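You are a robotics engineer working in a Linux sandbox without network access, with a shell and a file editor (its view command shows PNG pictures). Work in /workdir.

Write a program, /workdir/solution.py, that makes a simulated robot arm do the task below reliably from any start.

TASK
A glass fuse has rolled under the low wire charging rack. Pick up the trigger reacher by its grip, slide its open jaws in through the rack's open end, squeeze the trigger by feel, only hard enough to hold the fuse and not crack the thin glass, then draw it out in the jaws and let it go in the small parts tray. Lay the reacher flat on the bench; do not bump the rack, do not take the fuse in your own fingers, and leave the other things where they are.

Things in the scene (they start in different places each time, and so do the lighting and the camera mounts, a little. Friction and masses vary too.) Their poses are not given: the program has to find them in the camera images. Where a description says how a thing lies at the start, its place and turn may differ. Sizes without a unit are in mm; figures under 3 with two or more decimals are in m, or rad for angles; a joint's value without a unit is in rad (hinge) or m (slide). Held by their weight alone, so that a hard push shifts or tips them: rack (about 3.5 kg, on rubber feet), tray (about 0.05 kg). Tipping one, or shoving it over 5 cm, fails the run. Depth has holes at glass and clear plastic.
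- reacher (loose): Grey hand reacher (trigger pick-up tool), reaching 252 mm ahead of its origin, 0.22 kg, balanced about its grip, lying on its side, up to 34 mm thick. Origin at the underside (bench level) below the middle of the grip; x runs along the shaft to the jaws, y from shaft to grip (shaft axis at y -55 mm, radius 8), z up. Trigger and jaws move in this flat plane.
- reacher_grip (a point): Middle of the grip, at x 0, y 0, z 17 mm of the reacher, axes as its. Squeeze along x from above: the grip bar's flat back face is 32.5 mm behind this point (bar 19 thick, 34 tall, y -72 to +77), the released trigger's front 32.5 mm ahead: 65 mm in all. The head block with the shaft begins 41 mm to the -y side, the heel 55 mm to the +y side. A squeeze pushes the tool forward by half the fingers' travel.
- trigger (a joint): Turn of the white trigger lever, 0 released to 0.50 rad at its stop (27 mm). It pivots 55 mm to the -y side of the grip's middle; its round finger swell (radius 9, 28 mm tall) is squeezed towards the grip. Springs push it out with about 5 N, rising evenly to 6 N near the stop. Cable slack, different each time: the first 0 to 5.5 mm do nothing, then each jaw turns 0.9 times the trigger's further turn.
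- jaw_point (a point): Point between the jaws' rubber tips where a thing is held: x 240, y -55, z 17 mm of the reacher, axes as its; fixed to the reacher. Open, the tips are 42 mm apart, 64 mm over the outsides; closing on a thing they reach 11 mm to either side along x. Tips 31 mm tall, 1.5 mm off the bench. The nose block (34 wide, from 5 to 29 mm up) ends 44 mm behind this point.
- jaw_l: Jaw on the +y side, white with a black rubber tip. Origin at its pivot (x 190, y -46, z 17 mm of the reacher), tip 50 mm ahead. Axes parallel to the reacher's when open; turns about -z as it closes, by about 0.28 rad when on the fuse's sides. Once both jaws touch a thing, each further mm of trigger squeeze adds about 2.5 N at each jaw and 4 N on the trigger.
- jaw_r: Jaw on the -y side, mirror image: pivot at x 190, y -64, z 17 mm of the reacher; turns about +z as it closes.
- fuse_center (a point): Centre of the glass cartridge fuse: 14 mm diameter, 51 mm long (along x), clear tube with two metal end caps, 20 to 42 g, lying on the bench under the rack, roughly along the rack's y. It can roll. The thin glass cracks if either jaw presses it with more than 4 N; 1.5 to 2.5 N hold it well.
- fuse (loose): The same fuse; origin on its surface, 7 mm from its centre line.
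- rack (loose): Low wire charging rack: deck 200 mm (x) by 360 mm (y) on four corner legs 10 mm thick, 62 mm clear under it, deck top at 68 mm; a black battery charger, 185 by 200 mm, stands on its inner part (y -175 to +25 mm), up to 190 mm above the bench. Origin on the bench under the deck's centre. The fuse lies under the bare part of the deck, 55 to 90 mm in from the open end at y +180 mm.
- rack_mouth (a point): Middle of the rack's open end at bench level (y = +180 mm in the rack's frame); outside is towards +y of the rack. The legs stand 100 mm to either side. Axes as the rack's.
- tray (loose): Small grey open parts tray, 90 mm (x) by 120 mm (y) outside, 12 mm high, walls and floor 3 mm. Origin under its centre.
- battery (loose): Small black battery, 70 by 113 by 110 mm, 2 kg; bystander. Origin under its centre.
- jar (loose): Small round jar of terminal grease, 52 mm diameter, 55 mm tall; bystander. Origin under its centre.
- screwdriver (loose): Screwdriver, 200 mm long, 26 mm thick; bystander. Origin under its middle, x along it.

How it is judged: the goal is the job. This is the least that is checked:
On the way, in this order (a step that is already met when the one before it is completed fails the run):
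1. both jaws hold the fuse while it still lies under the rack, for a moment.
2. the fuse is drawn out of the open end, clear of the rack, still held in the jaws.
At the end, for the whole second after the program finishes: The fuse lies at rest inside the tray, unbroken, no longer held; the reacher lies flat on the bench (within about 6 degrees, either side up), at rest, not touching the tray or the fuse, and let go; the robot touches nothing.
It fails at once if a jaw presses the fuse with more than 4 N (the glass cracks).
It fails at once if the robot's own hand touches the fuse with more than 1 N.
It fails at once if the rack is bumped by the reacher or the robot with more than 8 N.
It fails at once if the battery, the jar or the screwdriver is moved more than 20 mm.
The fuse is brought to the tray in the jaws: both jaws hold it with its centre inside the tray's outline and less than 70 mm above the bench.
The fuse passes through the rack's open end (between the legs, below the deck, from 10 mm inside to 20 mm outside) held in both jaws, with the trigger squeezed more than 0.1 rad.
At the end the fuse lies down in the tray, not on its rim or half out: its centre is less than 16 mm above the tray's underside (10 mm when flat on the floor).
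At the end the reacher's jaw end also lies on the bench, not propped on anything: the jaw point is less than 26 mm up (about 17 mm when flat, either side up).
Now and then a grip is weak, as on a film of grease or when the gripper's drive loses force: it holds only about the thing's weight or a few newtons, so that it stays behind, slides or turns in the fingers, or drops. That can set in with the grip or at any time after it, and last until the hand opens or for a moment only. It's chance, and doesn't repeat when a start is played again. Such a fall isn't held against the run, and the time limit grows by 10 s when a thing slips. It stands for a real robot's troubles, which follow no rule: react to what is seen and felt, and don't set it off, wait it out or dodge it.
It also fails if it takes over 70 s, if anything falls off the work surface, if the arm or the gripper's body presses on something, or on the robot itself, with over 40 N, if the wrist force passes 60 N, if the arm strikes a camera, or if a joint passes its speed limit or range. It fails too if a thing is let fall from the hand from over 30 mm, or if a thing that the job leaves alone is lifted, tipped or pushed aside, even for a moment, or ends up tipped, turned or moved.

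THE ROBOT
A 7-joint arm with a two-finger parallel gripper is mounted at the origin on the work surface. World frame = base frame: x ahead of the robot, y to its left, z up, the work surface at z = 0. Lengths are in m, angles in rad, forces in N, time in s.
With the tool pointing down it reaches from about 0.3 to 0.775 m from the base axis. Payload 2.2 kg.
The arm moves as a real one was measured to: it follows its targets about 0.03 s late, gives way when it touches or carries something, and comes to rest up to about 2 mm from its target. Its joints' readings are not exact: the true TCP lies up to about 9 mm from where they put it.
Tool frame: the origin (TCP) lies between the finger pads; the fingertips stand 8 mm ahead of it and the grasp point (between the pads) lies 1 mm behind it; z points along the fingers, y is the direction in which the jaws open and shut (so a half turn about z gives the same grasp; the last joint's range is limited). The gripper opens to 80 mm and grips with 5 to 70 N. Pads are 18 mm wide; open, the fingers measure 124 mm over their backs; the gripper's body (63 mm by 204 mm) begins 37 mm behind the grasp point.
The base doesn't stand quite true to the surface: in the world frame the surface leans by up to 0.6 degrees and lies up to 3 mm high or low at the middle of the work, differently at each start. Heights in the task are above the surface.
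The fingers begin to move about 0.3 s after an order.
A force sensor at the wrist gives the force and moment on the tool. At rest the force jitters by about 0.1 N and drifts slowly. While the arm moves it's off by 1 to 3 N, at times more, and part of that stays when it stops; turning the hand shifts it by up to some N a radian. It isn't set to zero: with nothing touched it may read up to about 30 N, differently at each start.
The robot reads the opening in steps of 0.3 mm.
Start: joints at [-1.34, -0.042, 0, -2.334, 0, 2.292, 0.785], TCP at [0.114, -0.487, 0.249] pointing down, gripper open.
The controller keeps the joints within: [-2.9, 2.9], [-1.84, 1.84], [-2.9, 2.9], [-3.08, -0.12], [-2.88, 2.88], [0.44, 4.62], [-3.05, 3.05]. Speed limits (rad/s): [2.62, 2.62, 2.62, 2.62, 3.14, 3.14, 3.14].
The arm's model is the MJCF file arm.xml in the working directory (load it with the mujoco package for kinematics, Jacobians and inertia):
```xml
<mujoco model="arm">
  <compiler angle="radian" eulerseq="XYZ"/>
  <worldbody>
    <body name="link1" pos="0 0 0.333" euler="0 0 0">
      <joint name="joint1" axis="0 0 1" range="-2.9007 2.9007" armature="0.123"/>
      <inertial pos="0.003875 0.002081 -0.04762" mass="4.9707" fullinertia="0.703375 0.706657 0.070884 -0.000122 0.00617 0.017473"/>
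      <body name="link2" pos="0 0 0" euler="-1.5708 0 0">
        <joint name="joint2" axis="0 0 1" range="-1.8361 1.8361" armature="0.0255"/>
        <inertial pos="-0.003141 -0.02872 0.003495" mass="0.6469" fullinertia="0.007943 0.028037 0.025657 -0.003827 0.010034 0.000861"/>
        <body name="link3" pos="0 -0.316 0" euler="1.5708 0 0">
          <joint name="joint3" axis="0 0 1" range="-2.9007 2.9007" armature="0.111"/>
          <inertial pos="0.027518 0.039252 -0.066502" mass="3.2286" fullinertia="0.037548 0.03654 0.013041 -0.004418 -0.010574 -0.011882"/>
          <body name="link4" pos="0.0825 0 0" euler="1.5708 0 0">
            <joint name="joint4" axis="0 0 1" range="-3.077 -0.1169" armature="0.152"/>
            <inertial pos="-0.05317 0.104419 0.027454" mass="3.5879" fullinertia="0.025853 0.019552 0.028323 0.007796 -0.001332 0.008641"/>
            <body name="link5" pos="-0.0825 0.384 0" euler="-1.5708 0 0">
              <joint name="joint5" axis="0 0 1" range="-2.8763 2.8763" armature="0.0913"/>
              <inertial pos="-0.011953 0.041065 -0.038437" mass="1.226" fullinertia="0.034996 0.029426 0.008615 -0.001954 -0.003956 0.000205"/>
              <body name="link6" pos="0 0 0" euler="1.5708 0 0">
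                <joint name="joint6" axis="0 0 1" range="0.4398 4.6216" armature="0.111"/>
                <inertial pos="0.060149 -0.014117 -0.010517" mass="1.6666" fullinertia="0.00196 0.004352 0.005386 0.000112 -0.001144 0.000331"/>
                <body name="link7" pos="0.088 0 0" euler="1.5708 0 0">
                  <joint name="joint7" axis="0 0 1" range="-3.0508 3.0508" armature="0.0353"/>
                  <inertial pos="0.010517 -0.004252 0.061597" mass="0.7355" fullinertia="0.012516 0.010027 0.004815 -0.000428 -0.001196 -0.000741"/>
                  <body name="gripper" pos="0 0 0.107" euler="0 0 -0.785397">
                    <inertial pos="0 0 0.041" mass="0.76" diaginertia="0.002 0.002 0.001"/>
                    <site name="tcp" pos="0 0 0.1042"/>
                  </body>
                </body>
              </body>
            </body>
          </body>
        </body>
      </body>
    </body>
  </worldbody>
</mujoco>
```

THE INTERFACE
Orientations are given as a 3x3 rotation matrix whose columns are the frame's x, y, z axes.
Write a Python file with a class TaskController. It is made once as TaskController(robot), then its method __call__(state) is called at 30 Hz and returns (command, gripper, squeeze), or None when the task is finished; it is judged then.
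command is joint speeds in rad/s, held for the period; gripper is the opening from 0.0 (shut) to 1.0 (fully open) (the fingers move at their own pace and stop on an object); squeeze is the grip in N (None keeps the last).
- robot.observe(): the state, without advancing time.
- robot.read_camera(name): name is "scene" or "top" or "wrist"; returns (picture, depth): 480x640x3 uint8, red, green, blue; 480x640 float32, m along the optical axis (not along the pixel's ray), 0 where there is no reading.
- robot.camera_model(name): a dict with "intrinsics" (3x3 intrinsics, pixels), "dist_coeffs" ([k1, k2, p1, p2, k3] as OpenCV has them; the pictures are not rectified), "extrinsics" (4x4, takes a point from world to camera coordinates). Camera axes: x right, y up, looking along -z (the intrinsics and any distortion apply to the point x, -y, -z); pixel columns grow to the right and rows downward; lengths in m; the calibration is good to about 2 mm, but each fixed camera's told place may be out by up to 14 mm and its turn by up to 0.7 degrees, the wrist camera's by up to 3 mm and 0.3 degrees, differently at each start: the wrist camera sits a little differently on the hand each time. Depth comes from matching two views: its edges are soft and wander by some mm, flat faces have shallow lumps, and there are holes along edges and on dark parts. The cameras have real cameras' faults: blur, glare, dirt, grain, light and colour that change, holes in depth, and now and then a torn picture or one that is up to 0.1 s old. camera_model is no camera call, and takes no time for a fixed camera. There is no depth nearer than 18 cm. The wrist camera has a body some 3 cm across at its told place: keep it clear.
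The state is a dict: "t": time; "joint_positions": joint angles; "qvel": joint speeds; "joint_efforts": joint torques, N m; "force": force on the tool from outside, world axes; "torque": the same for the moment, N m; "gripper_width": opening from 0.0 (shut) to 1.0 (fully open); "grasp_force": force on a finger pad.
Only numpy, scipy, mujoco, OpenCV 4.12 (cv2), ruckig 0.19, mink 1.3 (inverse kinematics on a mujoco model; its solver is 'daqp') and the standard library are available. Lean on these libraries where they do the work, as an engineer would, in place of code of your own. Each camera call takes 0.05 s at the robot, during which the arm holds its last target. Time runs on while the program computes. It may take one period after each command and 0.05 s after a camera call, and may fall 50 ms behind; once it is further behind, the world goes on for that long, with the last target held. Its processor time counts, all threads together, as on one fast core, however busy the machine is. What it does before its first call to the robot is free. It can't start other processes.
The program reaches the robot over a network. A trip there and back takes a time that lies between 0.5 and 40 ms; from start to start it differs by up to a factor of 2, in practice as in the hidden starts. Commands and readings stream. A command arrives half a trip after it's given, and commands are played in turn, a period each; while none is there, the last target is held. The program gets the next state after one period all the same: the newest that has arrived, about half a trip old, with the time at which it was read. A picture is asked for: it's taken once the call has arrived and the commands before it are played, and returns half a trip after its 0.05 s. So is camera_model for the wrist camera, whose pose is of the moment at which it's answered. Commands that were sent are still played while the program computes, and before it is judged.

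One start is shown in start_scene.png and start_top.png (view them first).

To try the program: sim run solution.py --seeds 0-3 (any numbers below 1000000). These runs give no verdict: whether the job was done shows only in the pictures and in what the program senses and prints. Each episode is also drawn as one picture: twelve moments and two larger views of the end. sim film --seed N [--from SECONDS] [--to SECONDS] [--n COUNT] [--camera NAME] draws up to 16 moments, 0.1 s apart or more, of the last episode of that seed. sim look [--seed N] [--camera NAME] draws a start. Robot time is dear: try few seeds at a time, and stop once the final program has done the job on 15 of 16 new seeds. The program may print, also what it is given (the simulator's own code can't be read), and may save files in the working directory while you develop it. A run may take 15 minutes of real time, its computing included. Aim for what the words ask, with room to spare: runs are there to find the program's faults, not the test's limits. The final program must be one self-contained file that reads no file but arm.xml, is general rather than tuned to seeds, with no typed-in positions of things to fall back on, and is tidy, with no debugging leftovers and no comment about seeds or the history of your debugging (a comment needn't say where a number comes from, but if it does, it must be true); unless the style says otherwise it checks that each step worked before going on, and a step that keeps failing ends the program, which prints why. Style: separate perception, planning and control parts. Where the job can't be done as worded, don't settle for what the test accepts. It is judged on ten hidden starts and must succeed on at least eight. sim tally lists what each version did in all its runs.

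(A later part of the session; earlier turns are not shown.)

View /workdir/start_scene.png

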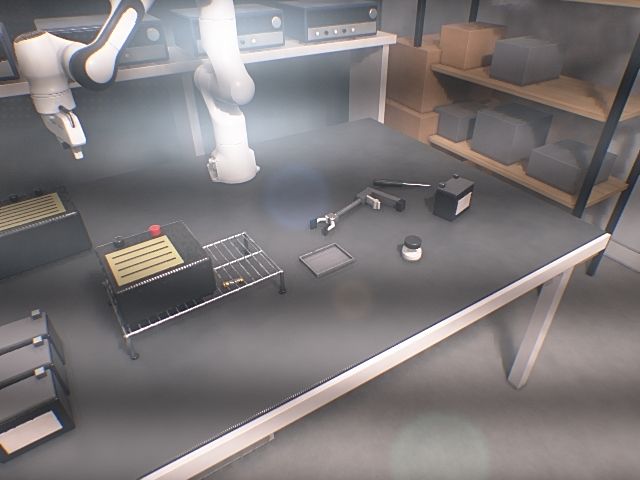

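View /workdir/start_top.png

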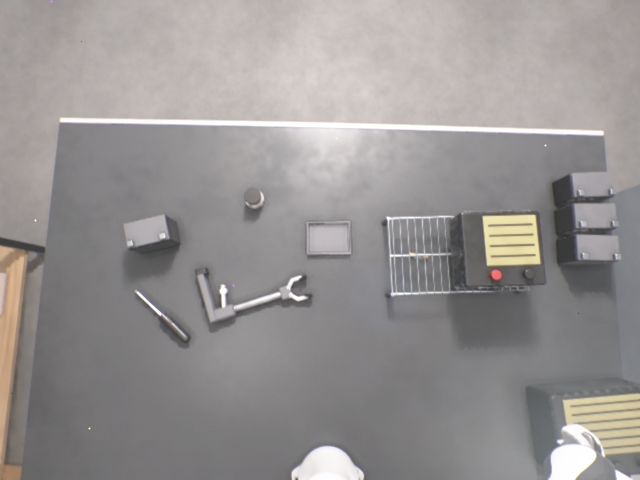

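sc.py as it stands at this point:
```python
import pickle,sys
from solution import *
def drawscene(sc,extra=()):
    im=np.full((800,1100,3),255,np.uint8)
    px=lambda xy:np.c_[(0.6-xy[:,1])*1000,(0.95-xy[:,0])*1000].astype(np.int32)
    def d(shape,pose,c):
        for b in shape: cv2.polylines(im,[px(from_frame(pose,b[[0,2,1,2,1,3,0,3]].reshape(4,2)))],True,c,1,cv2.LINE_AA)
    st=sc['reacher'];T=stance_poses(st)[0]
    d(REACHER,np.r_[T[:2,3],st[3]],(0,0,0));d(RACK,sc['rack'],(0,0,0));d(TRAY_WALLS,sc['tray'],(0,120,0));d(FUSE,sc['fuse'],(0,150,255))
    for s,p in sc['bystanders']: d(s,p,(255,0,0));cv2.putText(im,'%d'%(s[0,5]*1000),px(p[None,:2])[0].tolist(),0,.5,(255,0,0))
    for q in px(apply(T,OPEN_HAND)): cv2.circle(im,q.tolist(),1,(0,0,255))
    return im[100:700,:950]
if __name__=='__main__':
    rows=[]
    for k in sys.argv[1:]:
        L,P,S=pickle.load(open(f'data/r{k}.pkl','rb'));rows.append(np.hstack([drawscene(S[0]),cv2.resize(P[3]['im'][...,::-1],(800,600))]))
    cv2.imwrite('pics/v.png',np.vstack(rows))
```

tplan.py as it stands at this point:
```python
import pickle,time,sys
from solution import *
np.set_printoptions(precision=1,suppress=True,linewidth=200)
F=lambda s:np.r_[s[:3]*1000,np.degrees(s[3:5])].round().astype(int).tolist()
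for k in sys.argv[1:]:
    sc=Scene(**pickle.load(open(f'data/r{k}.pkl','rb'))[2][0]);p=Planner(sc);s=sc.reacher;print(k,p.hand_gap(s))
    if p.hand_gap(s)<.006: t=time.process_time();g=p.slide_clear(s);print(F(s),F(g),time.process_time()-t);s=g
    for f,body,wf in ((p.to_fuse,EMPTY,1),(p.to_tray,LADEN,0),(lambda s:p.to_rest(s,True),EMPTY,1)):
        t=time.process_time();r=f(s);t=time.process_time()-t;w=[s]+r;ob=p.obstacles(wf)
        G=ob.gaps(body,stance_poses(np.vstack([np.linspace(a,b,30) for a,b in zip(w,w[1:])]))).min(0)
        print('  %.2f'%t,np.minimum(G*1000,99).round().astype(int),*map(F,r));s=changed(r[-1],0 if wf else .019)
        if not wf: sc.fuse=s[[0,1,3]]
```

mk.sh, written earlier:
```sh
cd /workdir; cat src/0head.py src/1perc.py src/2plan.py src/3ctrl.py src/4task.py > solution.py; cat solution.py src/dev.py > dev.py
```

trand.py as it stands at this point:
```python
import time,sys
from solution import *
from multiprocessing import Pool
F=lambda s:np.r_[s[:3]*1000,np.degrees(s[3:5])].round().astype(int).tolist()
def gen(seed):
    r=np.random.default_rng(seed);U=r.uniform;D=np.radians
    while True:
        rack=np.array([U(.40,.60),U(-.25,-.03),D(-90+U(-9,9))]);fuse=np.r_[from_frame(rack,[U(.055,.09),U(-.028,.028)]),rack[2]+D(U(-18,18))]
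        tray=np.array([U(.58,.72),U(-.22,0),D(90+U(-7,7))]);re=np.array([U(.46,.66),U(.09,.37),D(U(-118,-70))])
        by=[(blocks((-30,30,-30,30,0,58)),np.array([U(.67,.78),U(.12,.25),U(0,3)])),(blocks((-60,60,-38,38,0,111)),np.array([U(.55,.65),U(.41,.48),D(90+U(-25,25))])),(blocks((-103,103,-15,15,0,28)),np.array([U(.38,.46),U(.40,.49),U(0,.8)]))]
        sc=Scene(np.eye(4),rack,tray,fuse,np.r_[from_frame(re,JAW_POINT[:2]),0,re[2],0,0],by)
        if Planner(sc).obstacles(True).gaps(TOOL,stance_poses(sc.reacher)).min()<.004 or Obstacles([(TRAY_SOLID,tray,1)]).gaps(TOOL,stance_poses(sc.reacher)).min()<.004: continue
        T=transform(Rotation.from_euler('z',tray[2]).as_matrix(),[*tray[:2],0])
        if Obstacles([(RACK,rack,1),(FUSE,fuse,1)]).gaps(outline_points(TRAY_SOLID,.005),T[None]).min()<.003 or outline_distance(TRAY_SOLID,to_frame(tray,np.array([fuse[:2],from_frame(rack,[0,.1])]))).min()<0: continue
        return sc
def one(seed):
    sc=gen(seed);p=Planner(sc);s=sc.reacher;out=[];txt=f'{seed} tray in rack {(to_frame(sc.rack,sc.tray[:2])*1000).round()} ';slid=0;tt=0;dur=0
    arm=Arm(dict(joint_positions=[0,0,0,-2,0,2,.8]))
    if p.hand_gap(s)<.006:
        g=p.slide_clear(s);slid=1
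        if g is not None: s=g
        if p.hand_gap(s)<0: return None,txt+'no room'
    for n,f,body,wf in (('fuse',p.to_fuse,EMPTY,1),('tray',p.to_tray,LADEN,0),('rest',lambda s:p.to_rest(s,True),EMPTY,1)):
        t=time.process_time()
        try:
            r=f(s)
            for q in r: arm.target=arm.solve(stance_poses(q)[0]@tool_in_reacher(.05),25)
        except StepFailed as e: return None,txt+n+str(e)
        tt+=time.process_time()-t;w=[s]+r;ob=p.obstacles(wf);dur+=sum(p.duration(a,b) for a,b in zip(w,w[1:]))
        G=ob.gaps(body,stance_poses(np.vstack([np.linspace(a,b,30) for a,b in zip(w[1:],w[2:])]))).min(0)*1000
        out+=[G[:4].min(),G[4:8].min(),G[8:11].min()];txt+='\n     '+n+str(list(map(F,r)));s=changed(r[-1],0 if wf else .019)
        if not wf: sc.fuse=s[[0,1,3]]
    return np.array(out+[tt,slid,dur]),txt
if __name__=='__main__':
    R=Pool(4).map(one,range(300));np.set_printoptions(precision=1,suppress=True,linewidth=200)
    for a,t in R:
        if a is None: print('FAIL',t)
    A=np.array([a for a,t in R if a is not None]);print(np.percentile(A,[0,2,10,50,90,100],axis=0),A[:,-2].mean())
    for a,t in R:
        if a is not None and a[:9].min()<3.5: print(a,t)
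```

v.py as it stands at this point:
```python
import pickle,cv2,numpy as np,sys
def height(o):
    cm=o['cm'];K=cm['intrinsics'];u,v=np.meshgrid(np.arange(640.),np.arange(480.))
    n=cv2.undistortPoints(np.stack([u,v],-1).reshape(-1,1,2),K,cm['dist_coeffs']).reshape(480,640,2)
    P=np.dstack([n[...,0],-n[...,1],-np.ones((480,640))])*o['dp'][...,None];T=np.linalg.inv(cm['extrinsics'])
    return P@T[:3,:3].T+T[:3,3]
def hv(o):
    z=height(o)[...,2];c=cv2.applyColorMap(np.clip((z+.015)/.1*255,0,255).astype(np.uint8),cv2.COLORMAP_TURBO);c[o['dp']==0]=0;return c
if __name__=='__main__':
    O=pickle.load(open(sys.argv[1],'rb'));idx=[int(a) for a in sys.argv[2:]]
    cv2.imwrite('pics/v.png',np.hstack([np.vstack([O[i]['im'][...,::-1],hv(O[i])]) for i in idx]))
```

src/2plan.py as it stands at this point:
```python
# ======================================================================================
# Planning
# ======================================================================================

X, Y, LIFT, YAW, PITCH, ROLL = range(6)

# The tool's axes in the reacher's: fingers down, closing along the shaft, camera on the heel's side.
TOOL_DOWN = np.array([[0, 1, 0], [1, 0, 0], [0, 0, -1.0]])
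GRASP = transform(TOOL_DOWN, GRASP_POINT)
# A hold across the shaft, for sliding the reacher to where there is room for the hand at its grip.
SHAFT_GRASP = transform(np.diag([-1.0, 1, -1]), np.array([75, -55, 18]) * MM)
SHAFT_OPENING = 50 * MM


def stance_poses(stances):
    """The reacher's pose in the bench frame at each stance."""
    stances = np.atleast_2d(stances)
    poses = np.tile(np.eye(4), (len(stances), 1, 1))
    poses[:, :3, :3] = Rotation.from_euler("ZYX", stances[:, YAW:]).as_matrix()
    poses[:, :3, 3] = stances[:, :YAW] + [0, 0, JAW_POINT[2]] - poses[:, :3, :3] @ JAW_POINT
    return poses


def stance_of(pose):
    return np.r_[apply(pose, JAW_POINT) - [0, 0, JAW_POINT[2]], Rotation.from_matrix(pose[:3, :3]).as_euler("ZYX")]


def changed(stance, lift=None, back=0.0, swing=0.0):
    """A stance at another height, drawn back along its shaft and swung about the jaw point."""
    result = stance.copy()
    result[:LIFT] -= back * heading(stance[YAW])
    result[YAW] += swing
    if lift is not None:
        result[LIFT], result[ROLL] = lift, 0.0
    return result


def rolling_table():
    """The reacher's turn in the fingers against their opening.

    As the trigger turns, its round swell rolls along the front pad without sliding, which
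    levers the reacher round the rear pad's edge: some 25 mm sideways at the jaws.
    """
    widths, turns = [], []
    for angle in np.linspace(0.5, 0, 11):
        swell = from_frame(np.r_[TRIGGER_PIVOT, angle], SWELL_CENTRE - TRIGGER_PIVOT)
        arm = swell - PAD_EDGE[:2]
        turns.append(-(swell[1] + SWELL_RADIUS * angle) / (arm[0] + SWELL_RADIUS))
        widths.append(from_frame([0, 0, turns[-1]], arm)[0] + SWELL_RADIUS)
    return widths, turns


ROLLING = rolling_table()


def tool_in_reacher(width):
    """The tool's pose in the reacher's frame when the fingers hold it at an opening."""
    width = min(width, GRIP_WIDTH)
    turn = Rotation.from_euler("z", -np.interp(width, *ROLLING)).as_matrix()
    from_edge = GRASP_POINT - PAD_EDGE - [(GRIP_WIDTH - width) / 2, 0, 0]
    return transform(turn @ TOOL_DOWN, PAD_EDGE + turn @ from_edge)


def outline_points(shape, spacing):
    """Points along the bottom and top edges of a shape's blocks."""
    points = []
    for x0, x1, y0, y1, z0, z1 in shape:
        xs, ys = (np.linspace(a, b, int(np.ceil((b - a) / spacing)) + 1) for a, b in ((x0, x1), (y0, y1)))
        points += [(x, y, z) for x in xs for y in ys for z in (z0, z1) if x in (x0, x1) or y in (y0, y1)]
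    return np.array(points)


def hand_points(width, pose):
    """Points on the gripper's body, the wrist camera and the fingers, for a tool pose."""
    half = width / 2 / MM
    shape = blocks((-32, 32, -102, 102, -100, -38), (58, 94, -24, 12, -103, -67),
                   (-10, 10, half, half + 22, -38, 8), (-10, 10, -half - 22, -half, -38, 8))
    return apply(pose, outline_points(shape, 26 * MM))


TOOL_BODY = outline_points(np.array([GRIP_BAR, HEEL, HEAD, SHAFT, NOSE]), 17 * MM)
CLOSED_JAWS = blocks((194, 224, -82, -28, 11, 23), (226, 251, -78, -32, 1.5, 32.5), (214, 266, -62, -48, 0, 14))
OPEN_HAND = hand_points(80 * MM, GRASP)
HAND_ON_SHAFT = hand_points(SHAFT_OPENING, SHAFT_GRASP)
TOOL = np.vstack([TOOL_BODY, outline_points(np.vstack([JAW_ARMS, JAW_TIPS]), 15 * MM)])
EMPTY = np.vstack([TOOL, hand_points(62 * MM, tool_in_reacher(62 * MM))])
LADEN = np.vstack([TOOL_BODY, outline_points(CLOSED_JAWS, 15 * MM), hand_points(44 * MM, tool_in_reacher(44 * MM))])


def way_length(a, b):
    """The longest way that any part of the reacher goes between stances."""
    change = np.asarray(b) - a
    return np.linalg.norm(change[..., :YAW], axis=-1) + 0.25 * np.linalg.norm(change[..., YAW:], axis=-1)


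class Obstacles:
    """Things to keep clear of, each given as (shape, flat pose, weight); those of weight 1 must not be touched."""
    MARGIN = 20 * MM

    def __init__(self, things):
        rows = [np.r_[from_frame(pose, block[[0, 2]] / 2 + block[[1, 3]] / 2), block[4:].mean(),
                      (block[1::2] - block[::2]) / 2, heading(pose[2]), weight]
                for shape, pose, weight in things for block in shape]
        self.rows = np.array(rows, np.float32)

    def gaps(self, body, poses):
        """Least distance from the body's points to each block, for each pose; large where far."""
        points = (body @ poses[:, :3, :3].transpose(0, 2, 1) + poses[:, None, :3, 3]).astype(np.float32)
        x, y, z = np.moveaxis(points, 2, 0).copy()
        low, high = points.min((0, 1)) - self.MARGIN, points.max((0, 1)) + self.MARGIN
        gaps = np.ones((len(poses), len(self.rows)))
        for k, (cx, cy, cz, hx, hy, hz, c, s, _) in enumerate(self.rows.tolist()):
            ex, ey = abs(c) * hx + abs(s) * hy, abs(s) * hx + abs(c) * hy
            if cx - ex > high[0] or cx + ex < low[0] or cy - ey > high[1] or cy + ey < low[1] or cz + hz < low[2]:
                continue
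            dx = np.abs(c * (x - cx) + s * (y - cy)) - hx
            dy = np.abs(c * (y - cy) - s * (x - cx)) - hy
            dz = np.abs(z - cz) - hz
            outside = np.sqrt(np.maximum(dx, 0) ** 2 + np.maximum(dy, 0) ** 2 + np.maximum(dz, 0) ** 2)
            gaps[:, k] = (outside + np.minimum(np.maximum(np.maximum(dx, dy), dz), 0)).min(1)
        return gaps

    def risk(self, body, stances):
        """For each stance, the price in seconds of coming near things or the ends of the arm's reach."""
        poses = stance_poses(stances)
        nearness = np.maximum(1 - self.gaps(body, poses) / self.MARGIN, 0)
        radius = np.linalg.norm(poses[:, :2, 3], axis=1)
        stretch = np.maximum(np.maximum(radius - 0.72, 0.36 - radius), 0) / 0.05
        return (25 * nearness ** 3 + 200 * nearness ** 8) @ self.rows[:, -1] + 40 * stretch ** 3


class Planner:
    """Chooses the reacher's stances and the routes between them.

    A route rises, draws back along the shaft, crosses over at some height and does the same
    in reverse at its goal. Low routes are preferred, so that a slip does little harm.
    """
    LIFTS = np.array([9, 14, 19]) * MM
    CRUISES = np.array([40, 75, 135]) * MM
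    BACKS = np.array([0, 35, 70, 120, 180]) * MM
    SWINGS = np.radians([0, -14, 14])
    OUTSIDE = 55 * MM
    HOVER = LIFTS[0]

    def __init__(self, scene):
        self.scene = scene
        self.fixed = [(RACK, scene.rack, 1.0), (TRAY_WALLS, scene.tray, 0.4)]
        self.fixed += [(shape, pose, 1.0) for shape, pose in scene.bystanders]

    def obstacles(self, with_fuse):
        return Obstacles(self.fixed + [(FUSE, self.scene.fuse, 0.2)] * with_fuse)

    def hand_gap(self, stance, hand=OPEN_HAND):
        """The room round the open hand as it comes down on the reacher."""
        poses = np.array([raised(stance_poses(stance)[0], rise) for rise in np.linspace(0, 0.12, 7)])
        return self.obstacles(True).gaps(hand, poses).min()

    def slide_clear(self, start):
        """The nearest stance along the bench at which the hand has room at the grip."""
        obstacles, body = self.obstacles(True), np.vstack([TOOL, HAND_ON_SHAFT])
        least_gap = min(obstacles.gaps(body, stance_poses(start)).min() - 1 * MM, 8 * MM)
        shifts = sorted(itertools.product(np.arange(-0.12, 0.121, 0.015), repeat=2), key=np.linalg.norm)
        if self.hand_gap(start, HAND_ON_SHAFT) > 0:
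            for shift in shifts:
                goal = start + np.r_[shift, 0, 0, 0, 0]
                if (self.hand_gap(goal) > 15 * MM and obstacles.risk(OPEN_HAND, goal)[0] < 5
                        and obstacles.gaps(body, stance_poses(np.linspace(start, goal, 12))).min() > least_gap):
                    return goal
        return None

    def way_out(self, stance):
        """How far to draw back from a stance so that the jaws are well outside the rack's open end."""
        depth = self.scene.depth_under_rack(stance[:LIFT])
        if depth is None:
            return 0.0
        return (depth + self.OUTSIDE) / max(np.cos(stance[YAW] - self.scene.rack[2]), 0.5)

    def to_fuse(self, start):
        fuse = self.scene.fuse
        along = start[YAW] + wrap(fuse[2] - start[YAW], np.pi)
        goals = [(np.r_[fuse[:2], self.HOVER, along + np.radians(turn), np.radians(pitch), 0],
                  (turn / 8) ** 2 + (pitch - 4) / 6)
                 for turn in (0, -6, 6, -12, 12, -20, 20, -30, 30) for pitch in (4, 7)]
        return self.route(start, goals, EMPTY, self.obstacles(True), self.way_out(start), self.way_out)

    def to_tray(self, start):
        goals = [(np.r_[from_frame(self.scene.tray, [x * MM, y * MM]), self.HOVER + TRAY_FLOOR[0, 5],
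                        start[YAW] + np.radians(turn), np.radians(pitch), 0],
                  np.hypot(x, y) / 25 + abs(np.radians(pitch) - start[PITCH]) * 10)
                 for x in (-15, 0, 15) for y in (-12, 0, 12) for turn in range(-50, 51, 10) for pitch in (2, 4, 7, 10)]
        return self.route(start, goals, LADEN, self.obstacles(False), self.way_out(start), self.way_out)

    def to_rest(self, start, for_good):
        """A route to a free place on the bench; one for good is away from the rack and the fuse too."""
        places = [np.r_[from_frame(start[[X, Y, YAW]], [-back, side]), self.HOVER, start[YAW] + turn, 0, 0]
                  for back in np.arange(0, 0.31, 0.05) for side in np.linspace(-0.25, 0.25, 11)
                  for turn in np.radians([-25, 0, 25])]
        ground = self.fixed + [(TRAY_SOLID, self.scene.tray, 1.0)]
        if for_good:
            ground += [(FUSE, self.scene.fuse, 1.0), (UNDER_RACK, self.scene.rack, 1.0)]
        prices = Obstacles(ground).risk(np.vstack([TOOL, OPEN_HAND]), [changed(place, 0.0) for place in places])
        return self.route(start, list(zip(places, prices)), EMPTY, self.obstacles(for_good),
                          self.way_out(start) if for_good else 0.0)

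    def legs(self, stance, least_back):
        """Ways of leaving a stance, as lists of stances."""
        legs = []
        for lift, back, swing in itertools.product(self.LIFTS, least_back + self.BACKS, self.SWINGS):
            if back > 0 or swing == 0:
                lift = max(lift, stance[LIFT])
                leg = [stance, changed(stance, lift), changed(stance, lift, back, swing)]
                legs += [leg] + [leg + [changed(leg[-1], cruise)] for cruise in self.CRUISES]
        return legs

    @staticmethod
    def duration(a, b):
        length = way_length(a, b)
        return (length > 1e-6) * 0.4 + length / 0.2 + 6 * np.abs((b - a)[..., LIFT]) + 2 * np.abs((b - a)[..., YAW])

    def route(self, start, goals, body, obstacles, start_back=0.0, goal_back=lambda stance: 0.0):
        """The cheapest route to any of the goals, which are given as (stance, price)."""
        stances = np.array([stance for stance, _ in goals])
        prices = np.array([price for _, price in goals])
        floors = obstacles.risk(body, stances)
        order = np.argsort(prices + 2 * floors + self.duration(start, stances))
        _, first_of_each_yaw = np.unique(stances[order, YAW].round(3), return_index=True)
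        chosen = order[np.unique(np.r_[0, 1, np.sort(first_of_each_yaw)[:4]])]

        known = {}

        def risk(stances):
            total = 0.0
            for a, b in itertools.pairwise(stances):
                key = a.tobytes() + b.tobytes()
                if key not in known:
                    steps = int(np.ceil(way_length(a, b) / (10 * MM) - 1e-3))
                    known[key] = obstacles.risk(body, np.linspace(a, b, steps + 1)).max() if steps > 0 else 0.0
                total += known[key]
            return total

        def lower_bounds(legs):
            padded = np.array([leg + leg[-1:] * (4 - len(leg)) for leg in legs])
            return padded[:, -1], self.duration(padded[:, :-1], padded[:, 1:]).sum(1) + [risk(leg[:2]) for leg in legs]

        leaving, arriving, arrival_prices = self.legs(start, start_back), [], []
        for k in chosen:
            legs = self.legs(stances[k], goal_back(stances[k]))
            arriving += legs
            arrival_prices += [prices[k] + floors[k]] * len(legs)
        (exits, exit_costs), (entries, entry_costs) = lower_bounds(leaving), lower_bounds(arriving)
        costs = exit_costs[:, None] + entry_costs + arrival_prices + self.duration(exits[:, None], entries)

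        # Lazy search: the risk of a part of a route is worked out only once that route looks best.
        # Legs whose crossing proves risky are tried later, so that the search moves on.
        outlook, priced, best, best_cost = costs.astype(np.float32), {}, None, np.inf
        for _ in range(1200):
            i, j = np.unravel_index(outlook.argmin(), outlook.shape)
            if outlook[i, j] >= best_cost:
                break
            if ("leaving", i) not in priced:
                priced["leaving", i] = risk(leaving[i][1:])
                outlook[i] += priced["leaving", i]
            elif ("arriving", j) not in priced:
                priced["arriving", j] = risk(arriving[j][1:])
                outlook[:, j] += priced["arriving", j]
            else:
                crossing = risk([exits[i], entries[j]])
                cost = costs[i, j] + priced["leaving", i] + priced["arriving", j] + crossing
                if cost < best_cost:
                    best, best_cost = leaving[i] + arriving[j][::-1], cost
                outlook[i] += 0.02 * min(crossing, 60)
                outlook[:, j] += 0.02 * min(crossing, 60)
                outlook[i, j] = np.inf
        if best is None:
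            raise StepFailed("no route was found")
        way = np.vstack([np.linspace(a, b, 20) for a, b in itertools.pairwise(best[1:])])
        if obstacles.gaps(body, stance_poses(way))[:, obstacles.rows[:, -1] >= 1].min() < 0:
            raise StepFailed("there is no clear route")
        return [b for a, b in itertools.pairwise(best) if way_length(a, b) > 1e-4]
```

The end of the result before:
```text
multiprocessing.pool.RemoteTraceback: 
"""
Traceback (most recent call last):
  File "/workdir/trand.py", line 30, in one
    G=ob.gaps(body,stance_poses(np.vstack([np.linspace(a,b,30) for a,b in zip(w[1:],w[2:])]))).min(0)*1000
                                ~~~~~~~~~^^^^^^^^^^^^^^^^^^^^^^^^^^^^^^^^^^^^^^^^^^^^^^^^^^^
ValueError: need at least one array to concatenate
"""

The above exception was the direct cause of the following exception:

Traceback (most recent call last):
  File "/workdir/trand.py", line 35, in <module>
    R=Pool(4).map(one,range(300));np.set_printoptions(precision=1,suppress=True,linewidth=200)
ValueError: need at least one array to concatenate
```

```bash
cd /workdir; sed -i 's/zip(w\[1:\],w\[2:\])/(zip(w[1:],w[2:]) if len(w)>2 else zip(w,w[1:]))/' trand.py; OMP_NUM_THREADS=1 python trand.py
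```

```text
FAIL 54 tray in rack [ 25. 234.] no room
FAIL 63 tray in rack [113. 131.] no room
FAIL 108 tray in rack [-96.  64.] fusethere is no clear route
FAIL 118 tray in rack [ 42. 257.] no room
FAIL 126 tray in rack [-69. 286.] 
     fuse[[310, 109, 9, -113, 0], [310, 109, 75, -113, 0], [424, 10, 75, -98, 4], [424, 10, 9, -98, 4], [368, -128, 9, -112, 4]]
     tray[[368, -128, 9, -112, 4], [424, 10, 9, -98, 4], [424, 10, 135, -98, 4], [694, 2, 12, -62, 7]]restthere is no clear route
FAIL 141 tray in rack [110. 105.] no room
FAIL 159 tray in rack [-110.  153.] fusethere is no clear route
FAIL 161 tray in rack [169. 126.] 
     fuse[[532, 17, 9, -86, 0], [506, 18, 9, -89, 4], [507, -101, 9, -89, 4]]
     tray[[507, -101, 14, -89, 4], [505, 88, 14, -75, 4], [505, 88, 135, -75, 4], [662, -206, 75, -89, 10], [662, -206, 12, -89, 10]]restthere is no clear route
FAIL 168 tray in rack [149. 137.] fusethere is no clear route
FAIL 176 tray in rack [-148.  240.] no room
FAIL 179 tray in rack [-98. 149.] fusethere is no clear route
FAIL 229 tray in rack [ 78. 115.] fusethere is no clear route
FAIL 236 tray in rack [-46. 199.] 
     fuse[[509, 43, 9, -82, 0], [400, 0, 9, -83, 4], [417, -128, 9, -83, 4]]
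     tray[[417, -128, 9, -83, 4], [391, 69, 9, -83, 4], [391, 69, 40, -83, 4], [654, -44, 40, -83, 7], [654, -44, 12, -83, 7]]restthere is no clear route
FAIL 248 tray in rack [119. 106.] 
     fuse[[380, 4, 9, -118, 0], [417, -61, 9, -66, 4], [473, -186, 9, -66, 4]]
     tray[[473, -186, 9, -66, 4], [417, -61, 9, -66, 4], [474, 15, 19, -52, 4], [583, -229, 19, -66, 4], [583, -229, 12, -66, 4]]restthere is no clear route
FAIL 262 tray in rack [155. 142.] 
     fuse[[575, 36, 19, -87, 0], [555, 15, 9, -61, 4], [585, -99, 9, -75, 4]]
     tray[[585, -99, 9, -75, 4], [555, 15, 9, -75, 4], [555, 15, 135, -75, 4], [701, -193, 135, -85, 10], [701, -193, 12, -85, 10]]restthere is no clear route
FAIL 275 tray in rack [92. 91.] no room
FAIL 276 tray in rack [-55. 232.] no room
[[   6.2    2.     1.4    4.8   -1.2    2.5   12.     3.     2.5    0.2    0.     9.1]
 [   8.7    2.4    6.5    4.8    4.     5.9   13.7   13.    15.7    0.2    0.     9.7]
 [  14.3   11.2   12.2    8.7    5.2   16.5   24.6   19.    21.4    0.2    0.    10.7]
 [  18.7   56.3   23.4   18.7   14.5   31.4 1000.    28.2   38.7    0.3    0.    12.8]
 [  19.4 1000.  1000.    19.6   15.9   63.1 1000.  1000.    81.6    0.6    1.    15.7]
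 [  19.4 1000.  1000.    19.6   18.5 1000.  1000.  1000.  1000.     1.6    1.    20.2]] 0.23674911660777384
[   9.4    3.1 1000.     8.7    5.2 1000.  1000.  1000.    39.5    0.9    0.    12.7] 21 tray in rack [84. 78.] 
     fuse[[558, -98, 9, -86, 0], [555, -62, 9, -86, 0], [544, -27, 19, -81, 4], [567, -174, 19, -81, 4], [567, -174, 9, -81, 4]]
     tray[[567, -174, 19, -81, 4], [549, -62, 19, -81, 4], [589, -59, 19, -71, 4], [641, -210, 19, -71, 4], [641, -210, 12, -71, 4]]
     rest[[550, 54, 19, -57, 4], [639, -52, 9, -71, 0]]
[  18.7   48.4   28.1   18.7   -1.2    2.5 1000.     3.     2.5    0.6    0.    12.9] 25 tray in rack [-228.  267.] 
     fuse[[518, 59, 9, -74, 0], [433, -195, 9, -106, 4], [398, -315, 9, -106, 4]]
     tray[[398, -315, 9, -106, 4], [483, -22, 9, -92, 4], [708, -31, 12, -56, 4]]
     rest[[652, 52, 9, -56, 0]]
[   9.8    2.4   12.7    4.8    4.    22.6 1000.    28.1   52.7    0.8    0.    14.1] 31 tray in rack [-54.   9.] 
     fuse[[548, 11, 9, -71, 0], [548, 11, 135, -71, 0], [625, -178, 75, -89, 7], [625, -178, 14, -89, 7], [594, -306, 14, -103, 7], [594, -306, 9, -103, 7]]
     tray[[594, -306, 19, -103, 7], [625, -178, 19, -103, 7], [587, -181, 14, -103, 10], [587, -181, 12, -103, 10]]
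     rest[[587, -181, 40, -103, 10], [441, -146, 40, -103, 0], [441, -146, 9, -103, 0]]
[ 9.8  2.4 23.4  4.8  4.  21.4 34.2 20.3 43.7  0.6  1.  14.3] 93 tray in rack [-53.  49.] 
     fuse[[489, 70, 9, -89, 0], [489, 70, 75, -89, 0], [559, -136, 75, -96, 7], [559, -136, 14, -96, 7], [578, -279, 14, -82, 7], [578, -279, 9, -82, 7]]
     tray[[578, -279, 19, -82, 7], [543, -17, 19, -82, 7], [543, -17, 40, -82, 7], [602, -131, 40, -82, 10], [602, -131, 12, -82, 10]]
     rest[[602, -131, 40, -82, 10], [503, -145, 40, -82, 0], [503, -145, 9, -82, 0]]
[  16.2   16.9    3.     7.1    5.2    2.9   25.6 1000.    35.9    1.     0.    13.7] 98 tray in rack [142.  50.] 
     fuse[[381, -56, 14, -117, 0], [534, 69, 9, -83, 4], [557, -124, 9, -83, 4]]
     tray[[557, -124, 9, -83, 4], [542, -1, 9, -83, 4], [556, -3, 19, -73, 4], [619, -210, 19, -73, 4], [619, -210, 12, -73, 4]]
     rest[[556, -3, 19, -59, 4], [657, 11, 9, -48, 0]]
[ 9.8  2.4 20.6  4.8  4.  31.5 99.1  9.3 25.3  1.   0.  14.1] 100 tray in rack [-31.  40.] 
     fuse[[471, -105, 14, -105, 0], [471, -105, 40, -105, 0], [584, -108, 40, -80, 7], [584, -108, 14, -80, 7], [608, -249, 14, -80, 7], [608, -249, 9, -80, 7]]
     tray[[608, -249, 19, -80, 7], [572, -39, 19, -66, 7], [572, -39, 40, -66, 7], [629, -110, 19, -70, 10], [637, -134, 19, -70, 10], [637, -134, 12, -70, 10]]
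     rest[[629, -110, 19, -70, 10], [651, -23, 40, -70, 0], [651, -23, 9, -70, 0]]
[   9.8    2.4   12.6    4.8    4.    22.7 1000.    20.1   29.6    0.6    0.    11.6] 106 tray in rack [-66.  21.] 
     fuse[[321, 73, 9, -115, 0], [321, 73, 75, -115, 0], [631, -190, 14, -98, 7], [614, -315, 14, -98, 7], [614, -315, 9, -98, 7]]
     tray[[614, -315, 19, -98, 7], [631, -190, 19, -98, 7], [626, -178, 12, -98, 10]]
     rest[[626, -178, 40, -98, 10], [527, -164, 40, -98, 0], [527, -164, 9, -98, 0]]
[18.7 60.1  1.4 18.7 15.  21.7 43.2 30.3 28.1  0.6  1.  12.7] 135 tray in rack [-41. 209.] 
     fuse[[622, 12, 19, -78, 0], [429, -147, 9, -70, 4], [477, -280, 9, -70, 4]]
     tray[[477, -280, 9, -70, 4], [418, -114, 9, -70, 4], [418, -114, 40, -70, 4], [670, -152, 40, -80, 10], [670, -152, 12, -80, 10]]
     rest[[670, -152, 75, -80, 10], [563, -119, 75, -80, 0], [563, -119, 9, -80, 0]]
[   9.8    2.4   17.1    4.8    4.    17.1 1000.    10.1   20.5    1.     1.    14. ] 201 tray in rack [-31.   3.] 
     fuse[[592, -7, 19, -91, 0], [592, -7, 75, -91, 0], [535, -11, 40, -70, 7], [535, -11, 14, -70, 7], [608, -208, 14, -70, 7], [608, -208, 9, -70, 7]]
     tray[[608, -208, 19, -70, 7], [535, -11, 19, -70, 7], [535, -11, 40, -70, 7], [592, -77, 40, -70, 10], [592, -77, 19, -70, 10], [601, -101, 19, -70, 10], [601, -101, 12, -70, 10]]
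     rest[[592, -77, 19, -70, 10], [566, -7, 40, -70, 0], [566, -7, 9, -70, 0]]
[   8.7    2.    20.     8.7    5.2   33.8   33.9 1000.  1000.     1.     0.    14.5] 221 tray in rack [101.  67.] 
     fuse[[352, 86, 9, -117, 0], [582, -2, 19, -74, 4], [590, -200, 19, -88, 4], [590, -200, 9, -88, 4]]
     tray[[590, -200, 19, -88, 4], [585, -72, 19, -74, 4], [587, -38, 19, -68, 4], [662, -220, 19, -68, 4], [662, -220, 12, -68, 4]]
     rest[[600, -70, 19, -68, 4], [586, -35, 9, -68, 0]]
[ 9.8  2.4 54.7  4.8  4.  26.2 53.3 10.6 52.4  1.   0.  15.1] 242 tray in rack [-25.  26.] 
     fuse[[430, -88, 19, -85, 0], [427, -53, 19, -71, 0], [537, -31, 14, -74, 7], [594, -235, 14, -74, 7], [594, -235, 9, -74, 7]]
     tray[[594, -235, 19, -74, 7], [523, 17, 19, -74, 7], [523, 17, 40, -74, 7], [585, -96, 19, -70, 10], [588, -126, 19, -84, 10], [588, -126, 12, -84, 10]]
     rest[[585, -96, 19, -70, 10], [528, -32, 40, -59, 0], [528, -32, 9, -59, 0]]
[   9.8    2.4   11.5    4.8    3.5   11.5 1000.    20.4   44.5    0.9    1.    11.6] 277 tray in rack [-90.  50.] 
     fuse[[518, 20, 19, -90, 0], [550, -57, 75, -80, 7], [550, -57, 14, -80, 7], [540, -218, 14, -94, 7], [540, -218, 9, -94, 7]]
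     tray[[540, -218, 19, -94, 7], [550, -57, 19, -80, 7], [592, -56, 12, -74, 7]]
     rest[[564, 40, 40, -74, 0], [564, 40, 9, -74, 0]]
[   8.3    3.1 1000.     8.7    5.2   14.  1000.  1000.    19.9    0.8    0.    12.4] 290 tray in rack [76. 57.] 
     fuse[[492, -91, 9, -73, 0], [475, -35, 9, -73, 0], [454, -36, 9, -66, 7], [506, -154, 9, -66, 7]]
     tray[[506, -154, 9, -66, 7], [454, -36, 9, -66, 7], [572, 6, 19, -72, 4], [583, -175, 19, -86, 4], [583, -175, 12, -86, 4]]
     rest[[572, 6, 19, -72, 4], [524, -28, 9, -86, 0]]
```

```bash
cd /workdir; cat > sc2.py <<'E'
from sc import *
from trand import gen
ims=[]
for k in sys.argv[1:]:
    im=cv2.resize(drawscene(vars(gen(int(k)))),None,fx=.66,fy=.66,interpolation=cv2.INTER_AREA);cv2.putText(im,k,(5,20),0,.7,(0,0,255),2);ims.append(im)
while len(ims)%3: ims.append(ims[0]*0)
cv2.imwrite('pics/v.png',np.vstack([np.hstack(ims[i:i+3]) for i in range(0,len(ims),3)]))
E
python sc2.py 54 63 118 141 176 275 276 108 159 168 179 229
```

View /workdir/pics/v.png

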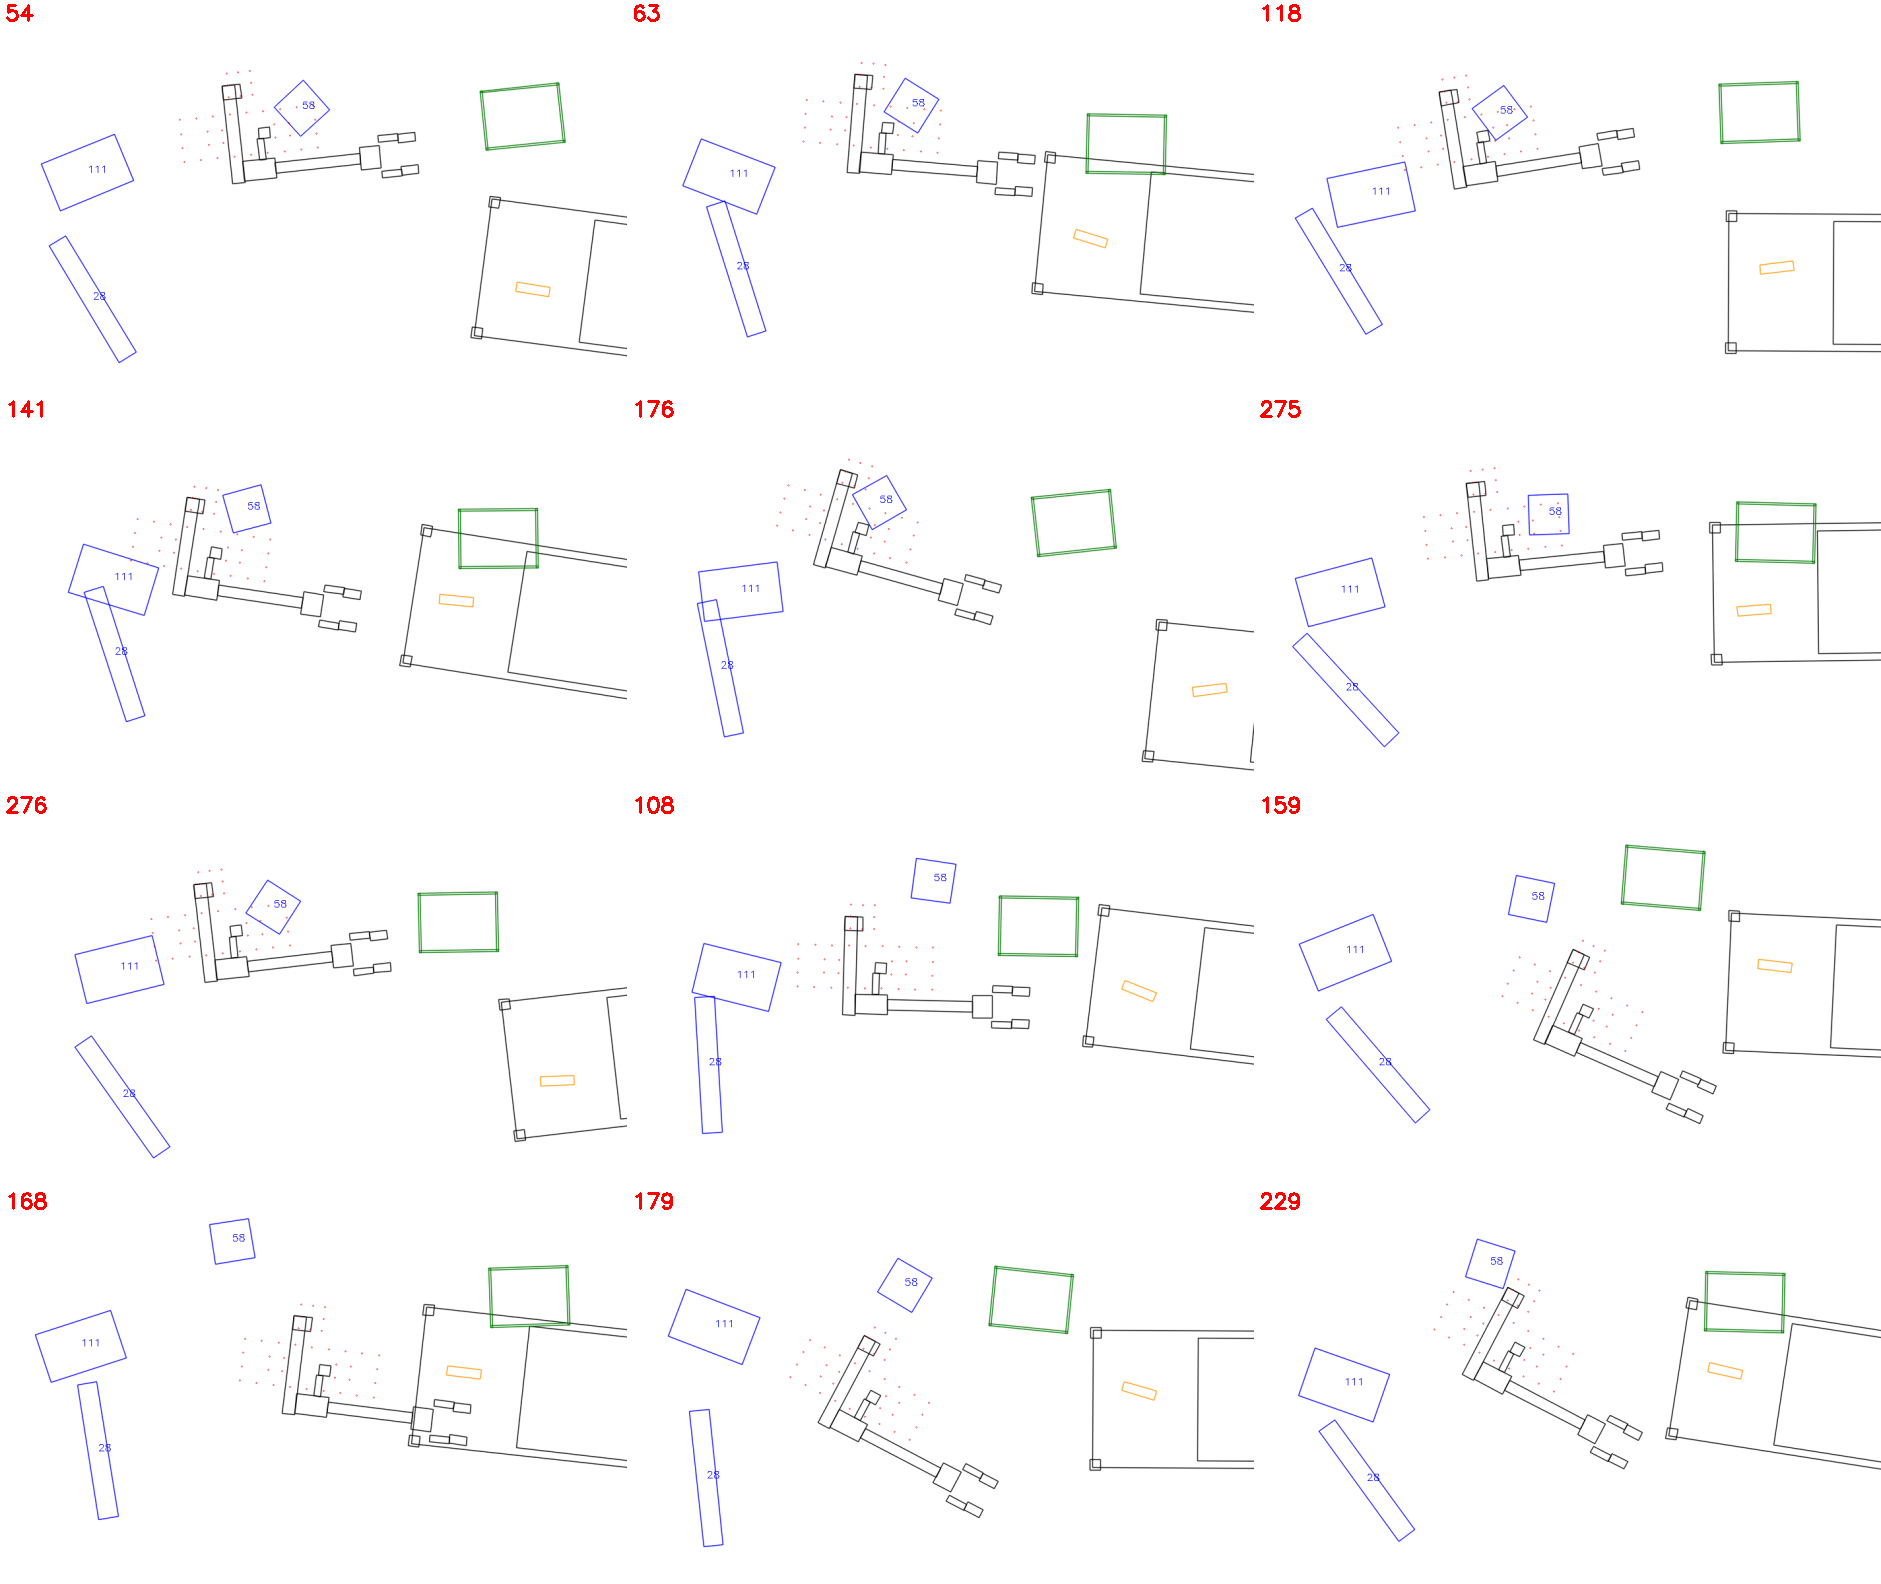

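```bash
cd /workdir; python - <<'E'
def sub(s,a,b):
    assert s.count(a)==1,(a,s.count(a));return s.replace(a,b)
s=open('src/2plan.py').read()
s=sub(s,"np.array([75, -55, 18])","np.array([75, -55, 22])")
a=s.index('    def risk(self, body, stances)');b=s.index('class Planner')
s=s[:a]+'''    def risks(self, body, stances):
        """For each stance, the prices in seconds of coming near each block and the ends of the arm's reach."""
        poses = stance_poses(stances)
        nearness = np.maximum(1 - self.gaps(body, poses) / self.MARGIN, 0)
        radius = np.linalg.norm(poses[:, :2, 3], axis=1)
        stretch = np.maximum(np.maximum(radius - 0.72, 0.36 - radius), 0) / 0.05
        return np.c_[(25 * nearness ** 3 + 200 * nearness ** 8) * self.rows[:, -1], 40 * stretch ** 3]

    def risk(self, body, stances):
        return self.risks(body, stances).sum(1)

    def risk_between(self, body, a, b):
        """The price of a straight move: each close pass counts once, and a little more for its length."""
        length = way_length(a, b)
        if length < 1e-6:
            return 0.0
        risks = self.risks(body, np.linspace(a, b, int(length / (10 * MM)) + 2))
        return np.abs(np.diff(risks, axis=0)).sum() / 2 + risks.sum(1).mean() * length / 0.2


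'''+s[b:]
a=s.index('    def route(')
s=s[:a]+'''    def route(self, start, goals, body, obstacles, start_back=0.0, goal_back=lambda stance: 0.0):
        """The cheapest route to any of the goals, which are given as (stance, price).

        A few goals are tried first, and more of them only if that gives a costly route.
        """
        stances = np.array([stance for stance, _ in goals])
        prices = np.array([price for _, price in goals]) + obstacles.risk(body, stances)
        order = np.argsort(prices + self.duration(start, stances))
        _, first_of_each_yaw = np.unique(stances[order, YAW].round(3), return_index=True)
        chosen = order[list(dict.fromkeys([0, *np.sort(first_of_each_yaw)[:9], 1, 2]))]
        leaving, best, best_cost = self.legs(start, start_back), None, np.inf
        for batch in np.array_split(chosen, np.arange(3, len(chosen), 3)):
            arriving = [(leg, prices[k]) for k in batch if prices[k] < best_cost
                        for leg in self.legs(stances[k], goal_back(stances[k]))]
            if arriving:
                best, best_cost = self.search(leaving, *zip(*arriving), body, obstacles, best, best_cost)
            if best_cost < 12:
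                break
        if best is None:
            raise StepFailed("no route was found")
        way = np.vstack([np.linspace(a, b, 20) for a, b in itertools.pairwise(best[1:])])
        if obstacles.gaps(body, stance_poses(way))[:, obstacles.rows[:, -1] >= 1].min() < 0:
            raise StepFailed("there is no clear route")
        return [b for a, b in itertools.pairwise(best) if way_length(a, b) > 1e-4]

    def search(self, leaving, arriving, prices, body, obstacles, best, best_cost):
        """The cheapest pairing of a leaving and an arriving leg, if it beats the best so far.

        The risk of a part of a route is worked out only once that route looks best. Legs whose
        crossing proves risky are tried later, so that the search moves on.
        """
        known = {}

        def risk(stances):
            total = 0.0
            for a, b in itertools.pairwise(stances):
                key = a.tobytes() + b.tobytes()
                if key not in known:
                    known[key] = obstacles.risk_between(body, a, b)
                total += known[key]
            return total

        def ends_and_costs(legs):
            padded = np.array([leg + leg[-1:] * (4 - len(leg)) for leg in legs])
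            return padded[:, -1], self.duration(padded[:, :-1], padded[:, 1:]).sum(1) + [risk(leg[:2]) for leg in legs]

        (exits, exit_costs), (entries, entry_costs) = ends_and_costs(leaving), ends_and_costs(arriving)
        costs = exit_costs[:, None] + entry_costs + prices + self.duration(exits[:, None], entries)
        outlook, exit_risks, entry_risks = costs.astype(np.float32), {}, {}
        for _ in range(900):
            i, j = np.unravel_index(outlook.argmin(), outlook.shape)
            if outlook[i, j] >= best_cost:
                break
            if i not in exit_risks:
                exit_risks[i] = risk(leaving[i][1:])
                outlook[i] += exit_risks[i]
            elif j not in entry_risks:
                entry_risks[j] = risk(arriving[j][1:])
                outlook[:, j] += entry_risks[j]
            else:
                crossing = risk([exits[i], entries[j]])
                cost = costs[i, j] + exit_risks[i] + entry_risks[j] + crossing
                if cost < best_cost:
                    best, best_cost = leaving[i] + arriving[j][::-1], cost
                outlook[i] += 0.04 * min(crossing, 60)
                outlook[:, j] += 0.04 * min(crossing, 60)
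                outlook[i, j] = np.inf
        return best, best_cost


'''
s=sub(s,"self.obstacles(False), self.way_out(start), self.way_out)","self.obstacles(False), self.way_out(start))")
s=sub(s,"self.obstacles(for_good),\n                          self.way_out(start) if for_good else 0.0)","self.obstacles(for_good))")
s=sub(s,"np.radians([0, -14, 14])","np.radians([0, -14, 14, 28])")
open('src/2plan.py','w').write(s)
E
sh mk.sh; sed -i 's/min()<3.5: print(a,t)/min()<2.5: print(a,t[:40])/' trand.py; OMP_NUM_THREADS=1 python trand.py;  OMP_NUM_THREADS=1 python tplan.py 5 6 7 8 9
```

```text
FAIL 126 tray in rack [-69. 286.] 
     fuse[[310, 109, 9, -113, 0], [310, 109, 75, -113, 0], [424, 10, 75, -98, 4], [424, 10, 9, -98, 4], [368, -128, 9, -112, 4]]
     tray[[368, -128, 9, -112, 4], [437, 42, 9, -84, 4], [437, 42, 75, -84, 4], [694, 2, 40, -62, 7], [694, 2, 12, -62, 7]]restthere is no clear route
FAIL 168 tray in rack [149. 137.] fusethere is no clear route
FAIL 176 tray in rack [-148.  240.] no room
FAIL 236 tray in rack [-46. 199.] 
     fuse[[509, 43, 9, -82, 0], [400, 0, 9, -83, 4], [417, -128, 9, -83, 4]]
     tray[[417, -128, 9, -83, 4], [395, 34, 9, -83, 4], [395, 34, 40, -83, 4], [654, -44, 40, -83, 7], [654, -44, 12, -83, 7]]restthere is no clear route
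FAIL 246 tray in rack [177.  69.] 
     fuse[[470, 67, 9, -81, 0], [470, 67, 75, -81, 0], [555, 19, 135, -76, 4], [555, 19, 9, -76, 4], [585, -106, 9, -76, 4]]
     tray[[585, -106, 9, -76, 4], [526, 136, 9, -48, 4], [673, -122, 19, -58, 4], [678, -192, 19, -86, 4], [678, -192, 12, -86, 4]]restthere is no clear route
FAIL 262 tray in rack [155. 142.] 
     fuse[[560, 36, 9, -87, 0], [555, 15, 9, -61, 4], [585, -99, 9, -75, 4]]
     tray[[585, -99, 14, -75, 4], [546, 49, 14, -75, 4], [546, 49, 135, -75, 4], [701, -193, 135, -85, 7], [701, -193, 12, -85, 7]]restthere is no clear route
FAIL 275 tray in rack [92. 91.] no room
FAIL 276 tray in rack [-55. 232.] no room
[[   4.8    2.     3.3    2.4   -0.7    2.5    4.8    7.8   15.5    0.2    0.     9. ]
 [   8.7    7.4    7.8    5.8    4.    12.3    8.7    7.9   17.6    0.2    0.     9.8]
 [  13.7   11.7   12.3    8.7    5.2   16.3   17.6   18.6   21.5    0.2    0.    10.6]
 [  18.7   56.2   23.4   18.7   12.7   29.1  119.4   28.2   38.1    0.3    0.    13. ]
 [  19.4 1000.  1000.    19.6   14.8   58.4 1000.    74.4   65.4    1.7    1.    16.4]
 [  19.4 1000.  1000.    19.6   18.5 1000.  1000.  1000.  1000.     3.9    1.    21.1]] 0.24315068493150685
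[  18.7   32.    28.6    2.4   -0.7   38.     9.4   26.7 1000.     2.9    0.    15. ] 160 tray in rack [ 92. 123.] 
     fuse[
[   8.7    2.    20.     8.7    5.2   35.1 1000.  1000.  1000.     2.4    0.    15.9] 221 tray in rack [101.  67.] 
     fuse[
[  14.8    2.4 1000.     8.7    5.2   79.9    8.7    7.9 1000.     2.9    0.    12.7] 290 tray in rack [76. 57.] 
     fuse[[4
5 0.02755974978208542
  0.04 [99 19 99 52 90 59 99 59 99 99 27 34 11] [480, 121, 9, -80, 0] [455, -59, 9, -90, 4] [455, -174, 9, -90, 4]
  0.08 [99 20 99 37 33 15 18 15 99 27 99 99] [455, -174, 9, -90, 4] [455, -59, 9, -90, 4] [455, -59, 40, -90, 4] [626, -48, 40, -70, 10] [626, -48, 12, -70, 10]
  0.05 [99 99 99 99 99 21 13 13 99 27 99 99 12] [626, -48, 40, -70, 10] [515, -36, 40, -70, 0] [515, -36, 9, -70, 0]
6 0.021666033193469048
  0.07 [99 19 24 30 99 62 99 62 99 21 48 99 11] [446, -134, 9, -101, 0] [476, 16, 9, -115, 0] [537, 49, 9, -112, 4] [516, -108, 9, -98, 4]
  0.15 [99 19 99 20 32 13 17 14 99 21 48 99] [516, -108, 9, -98, 4] [537, 49, 9, -112, 4] [537, 49, 75, -112, 4] [701, -31, 75, -68, 7] [701, -31, 12, -68, 7]
  0.08 [99 38 99 32 99 19 12 13 99 39 24 99 12] [701, -31, 75, -68, 7] [617, 42, 19, -43, 0] [617, 42, 9, -43, 0]
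7 -0.01972552388906479
[485, 83, 0, -110, 0] [485, 38, 0, -110, 0] 0.01996087000000002
  0.11 [99 19 54 62 99 24 99 19 99  9 99 99 99 11] [485, 38, 9, -110, 0] [487, -30, 9, -77, 4] [514, -153, 9, -77, 4]
  2.12 [19  8 57 12 16  5 17  6 99 99 93 24 86] [514, -153, 14, -77, 4] [460, 87, 14, -63, 4] [583, -138, 19, -53, 4] [610, -203, 19, -67, 4] [610, -203, 12, -67, 4]
  0.79 [19  8 36  0 23  6 13  6 99 99 99 99 99  7] [597, -170, 19, -39, 4] [520, 14, 14, -39, 0] [533, -18, 14, -67, 0] [533, -18, 9, -67, 0]
8 -0.02245183475315571
[564, 52, 0, -82, 0] [519, 52, 0, -82, 0] 0.018326210000000565
  0.04 [99 19 99 34 99 83 99 83 99 99 22 47 11] [519, 52, 9, -82, 0] [434, -137, 9, -97, 4] [416, -281, 9, -97, 4]
  0.15 [99 19 99 43 33 13 18 19 99 99 99 99] [416, -281, 9, -97, 4] [434, -137, 9, -97, 4] [434, -137, 135, -97, 4] [615, -212, 135, -97, 7] [615, -212, 12, -97, 7]
  0.06 [99 33 99 28 99 20 14 13 99 45 99 99 12] [615, -212, 40, -97, 7] [578, -107, 40, -97, 0] [578, -107, 9, -97, 0]
9 0.022006895393133163
  0.05 [99 19 16 92 16 21 35 16 99 22 99 19 11] [639, 17, 9, -72, 0] [628, 50, 9, -72, 0] [471, -19, 9, -81, 4] [513, -275, 9, -81, 4]
  0.06 [99 19 21 93 22 13 18 16 99 23 99 99] [513, -275, 9, -81, 4] [491, -138, 9, -81, 4] [491, -138, 40, -81, 4] [588, -90, 40, -81, 7] [588, -90, 12, -81, 7]
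  0.05 [99 99 99 99 99 19 12 13 99 23 99 99 12] [588, -90, 40, -81, 7] [489, -106, 40, -81, 0] [489, -106, 9, -81, 0]
```

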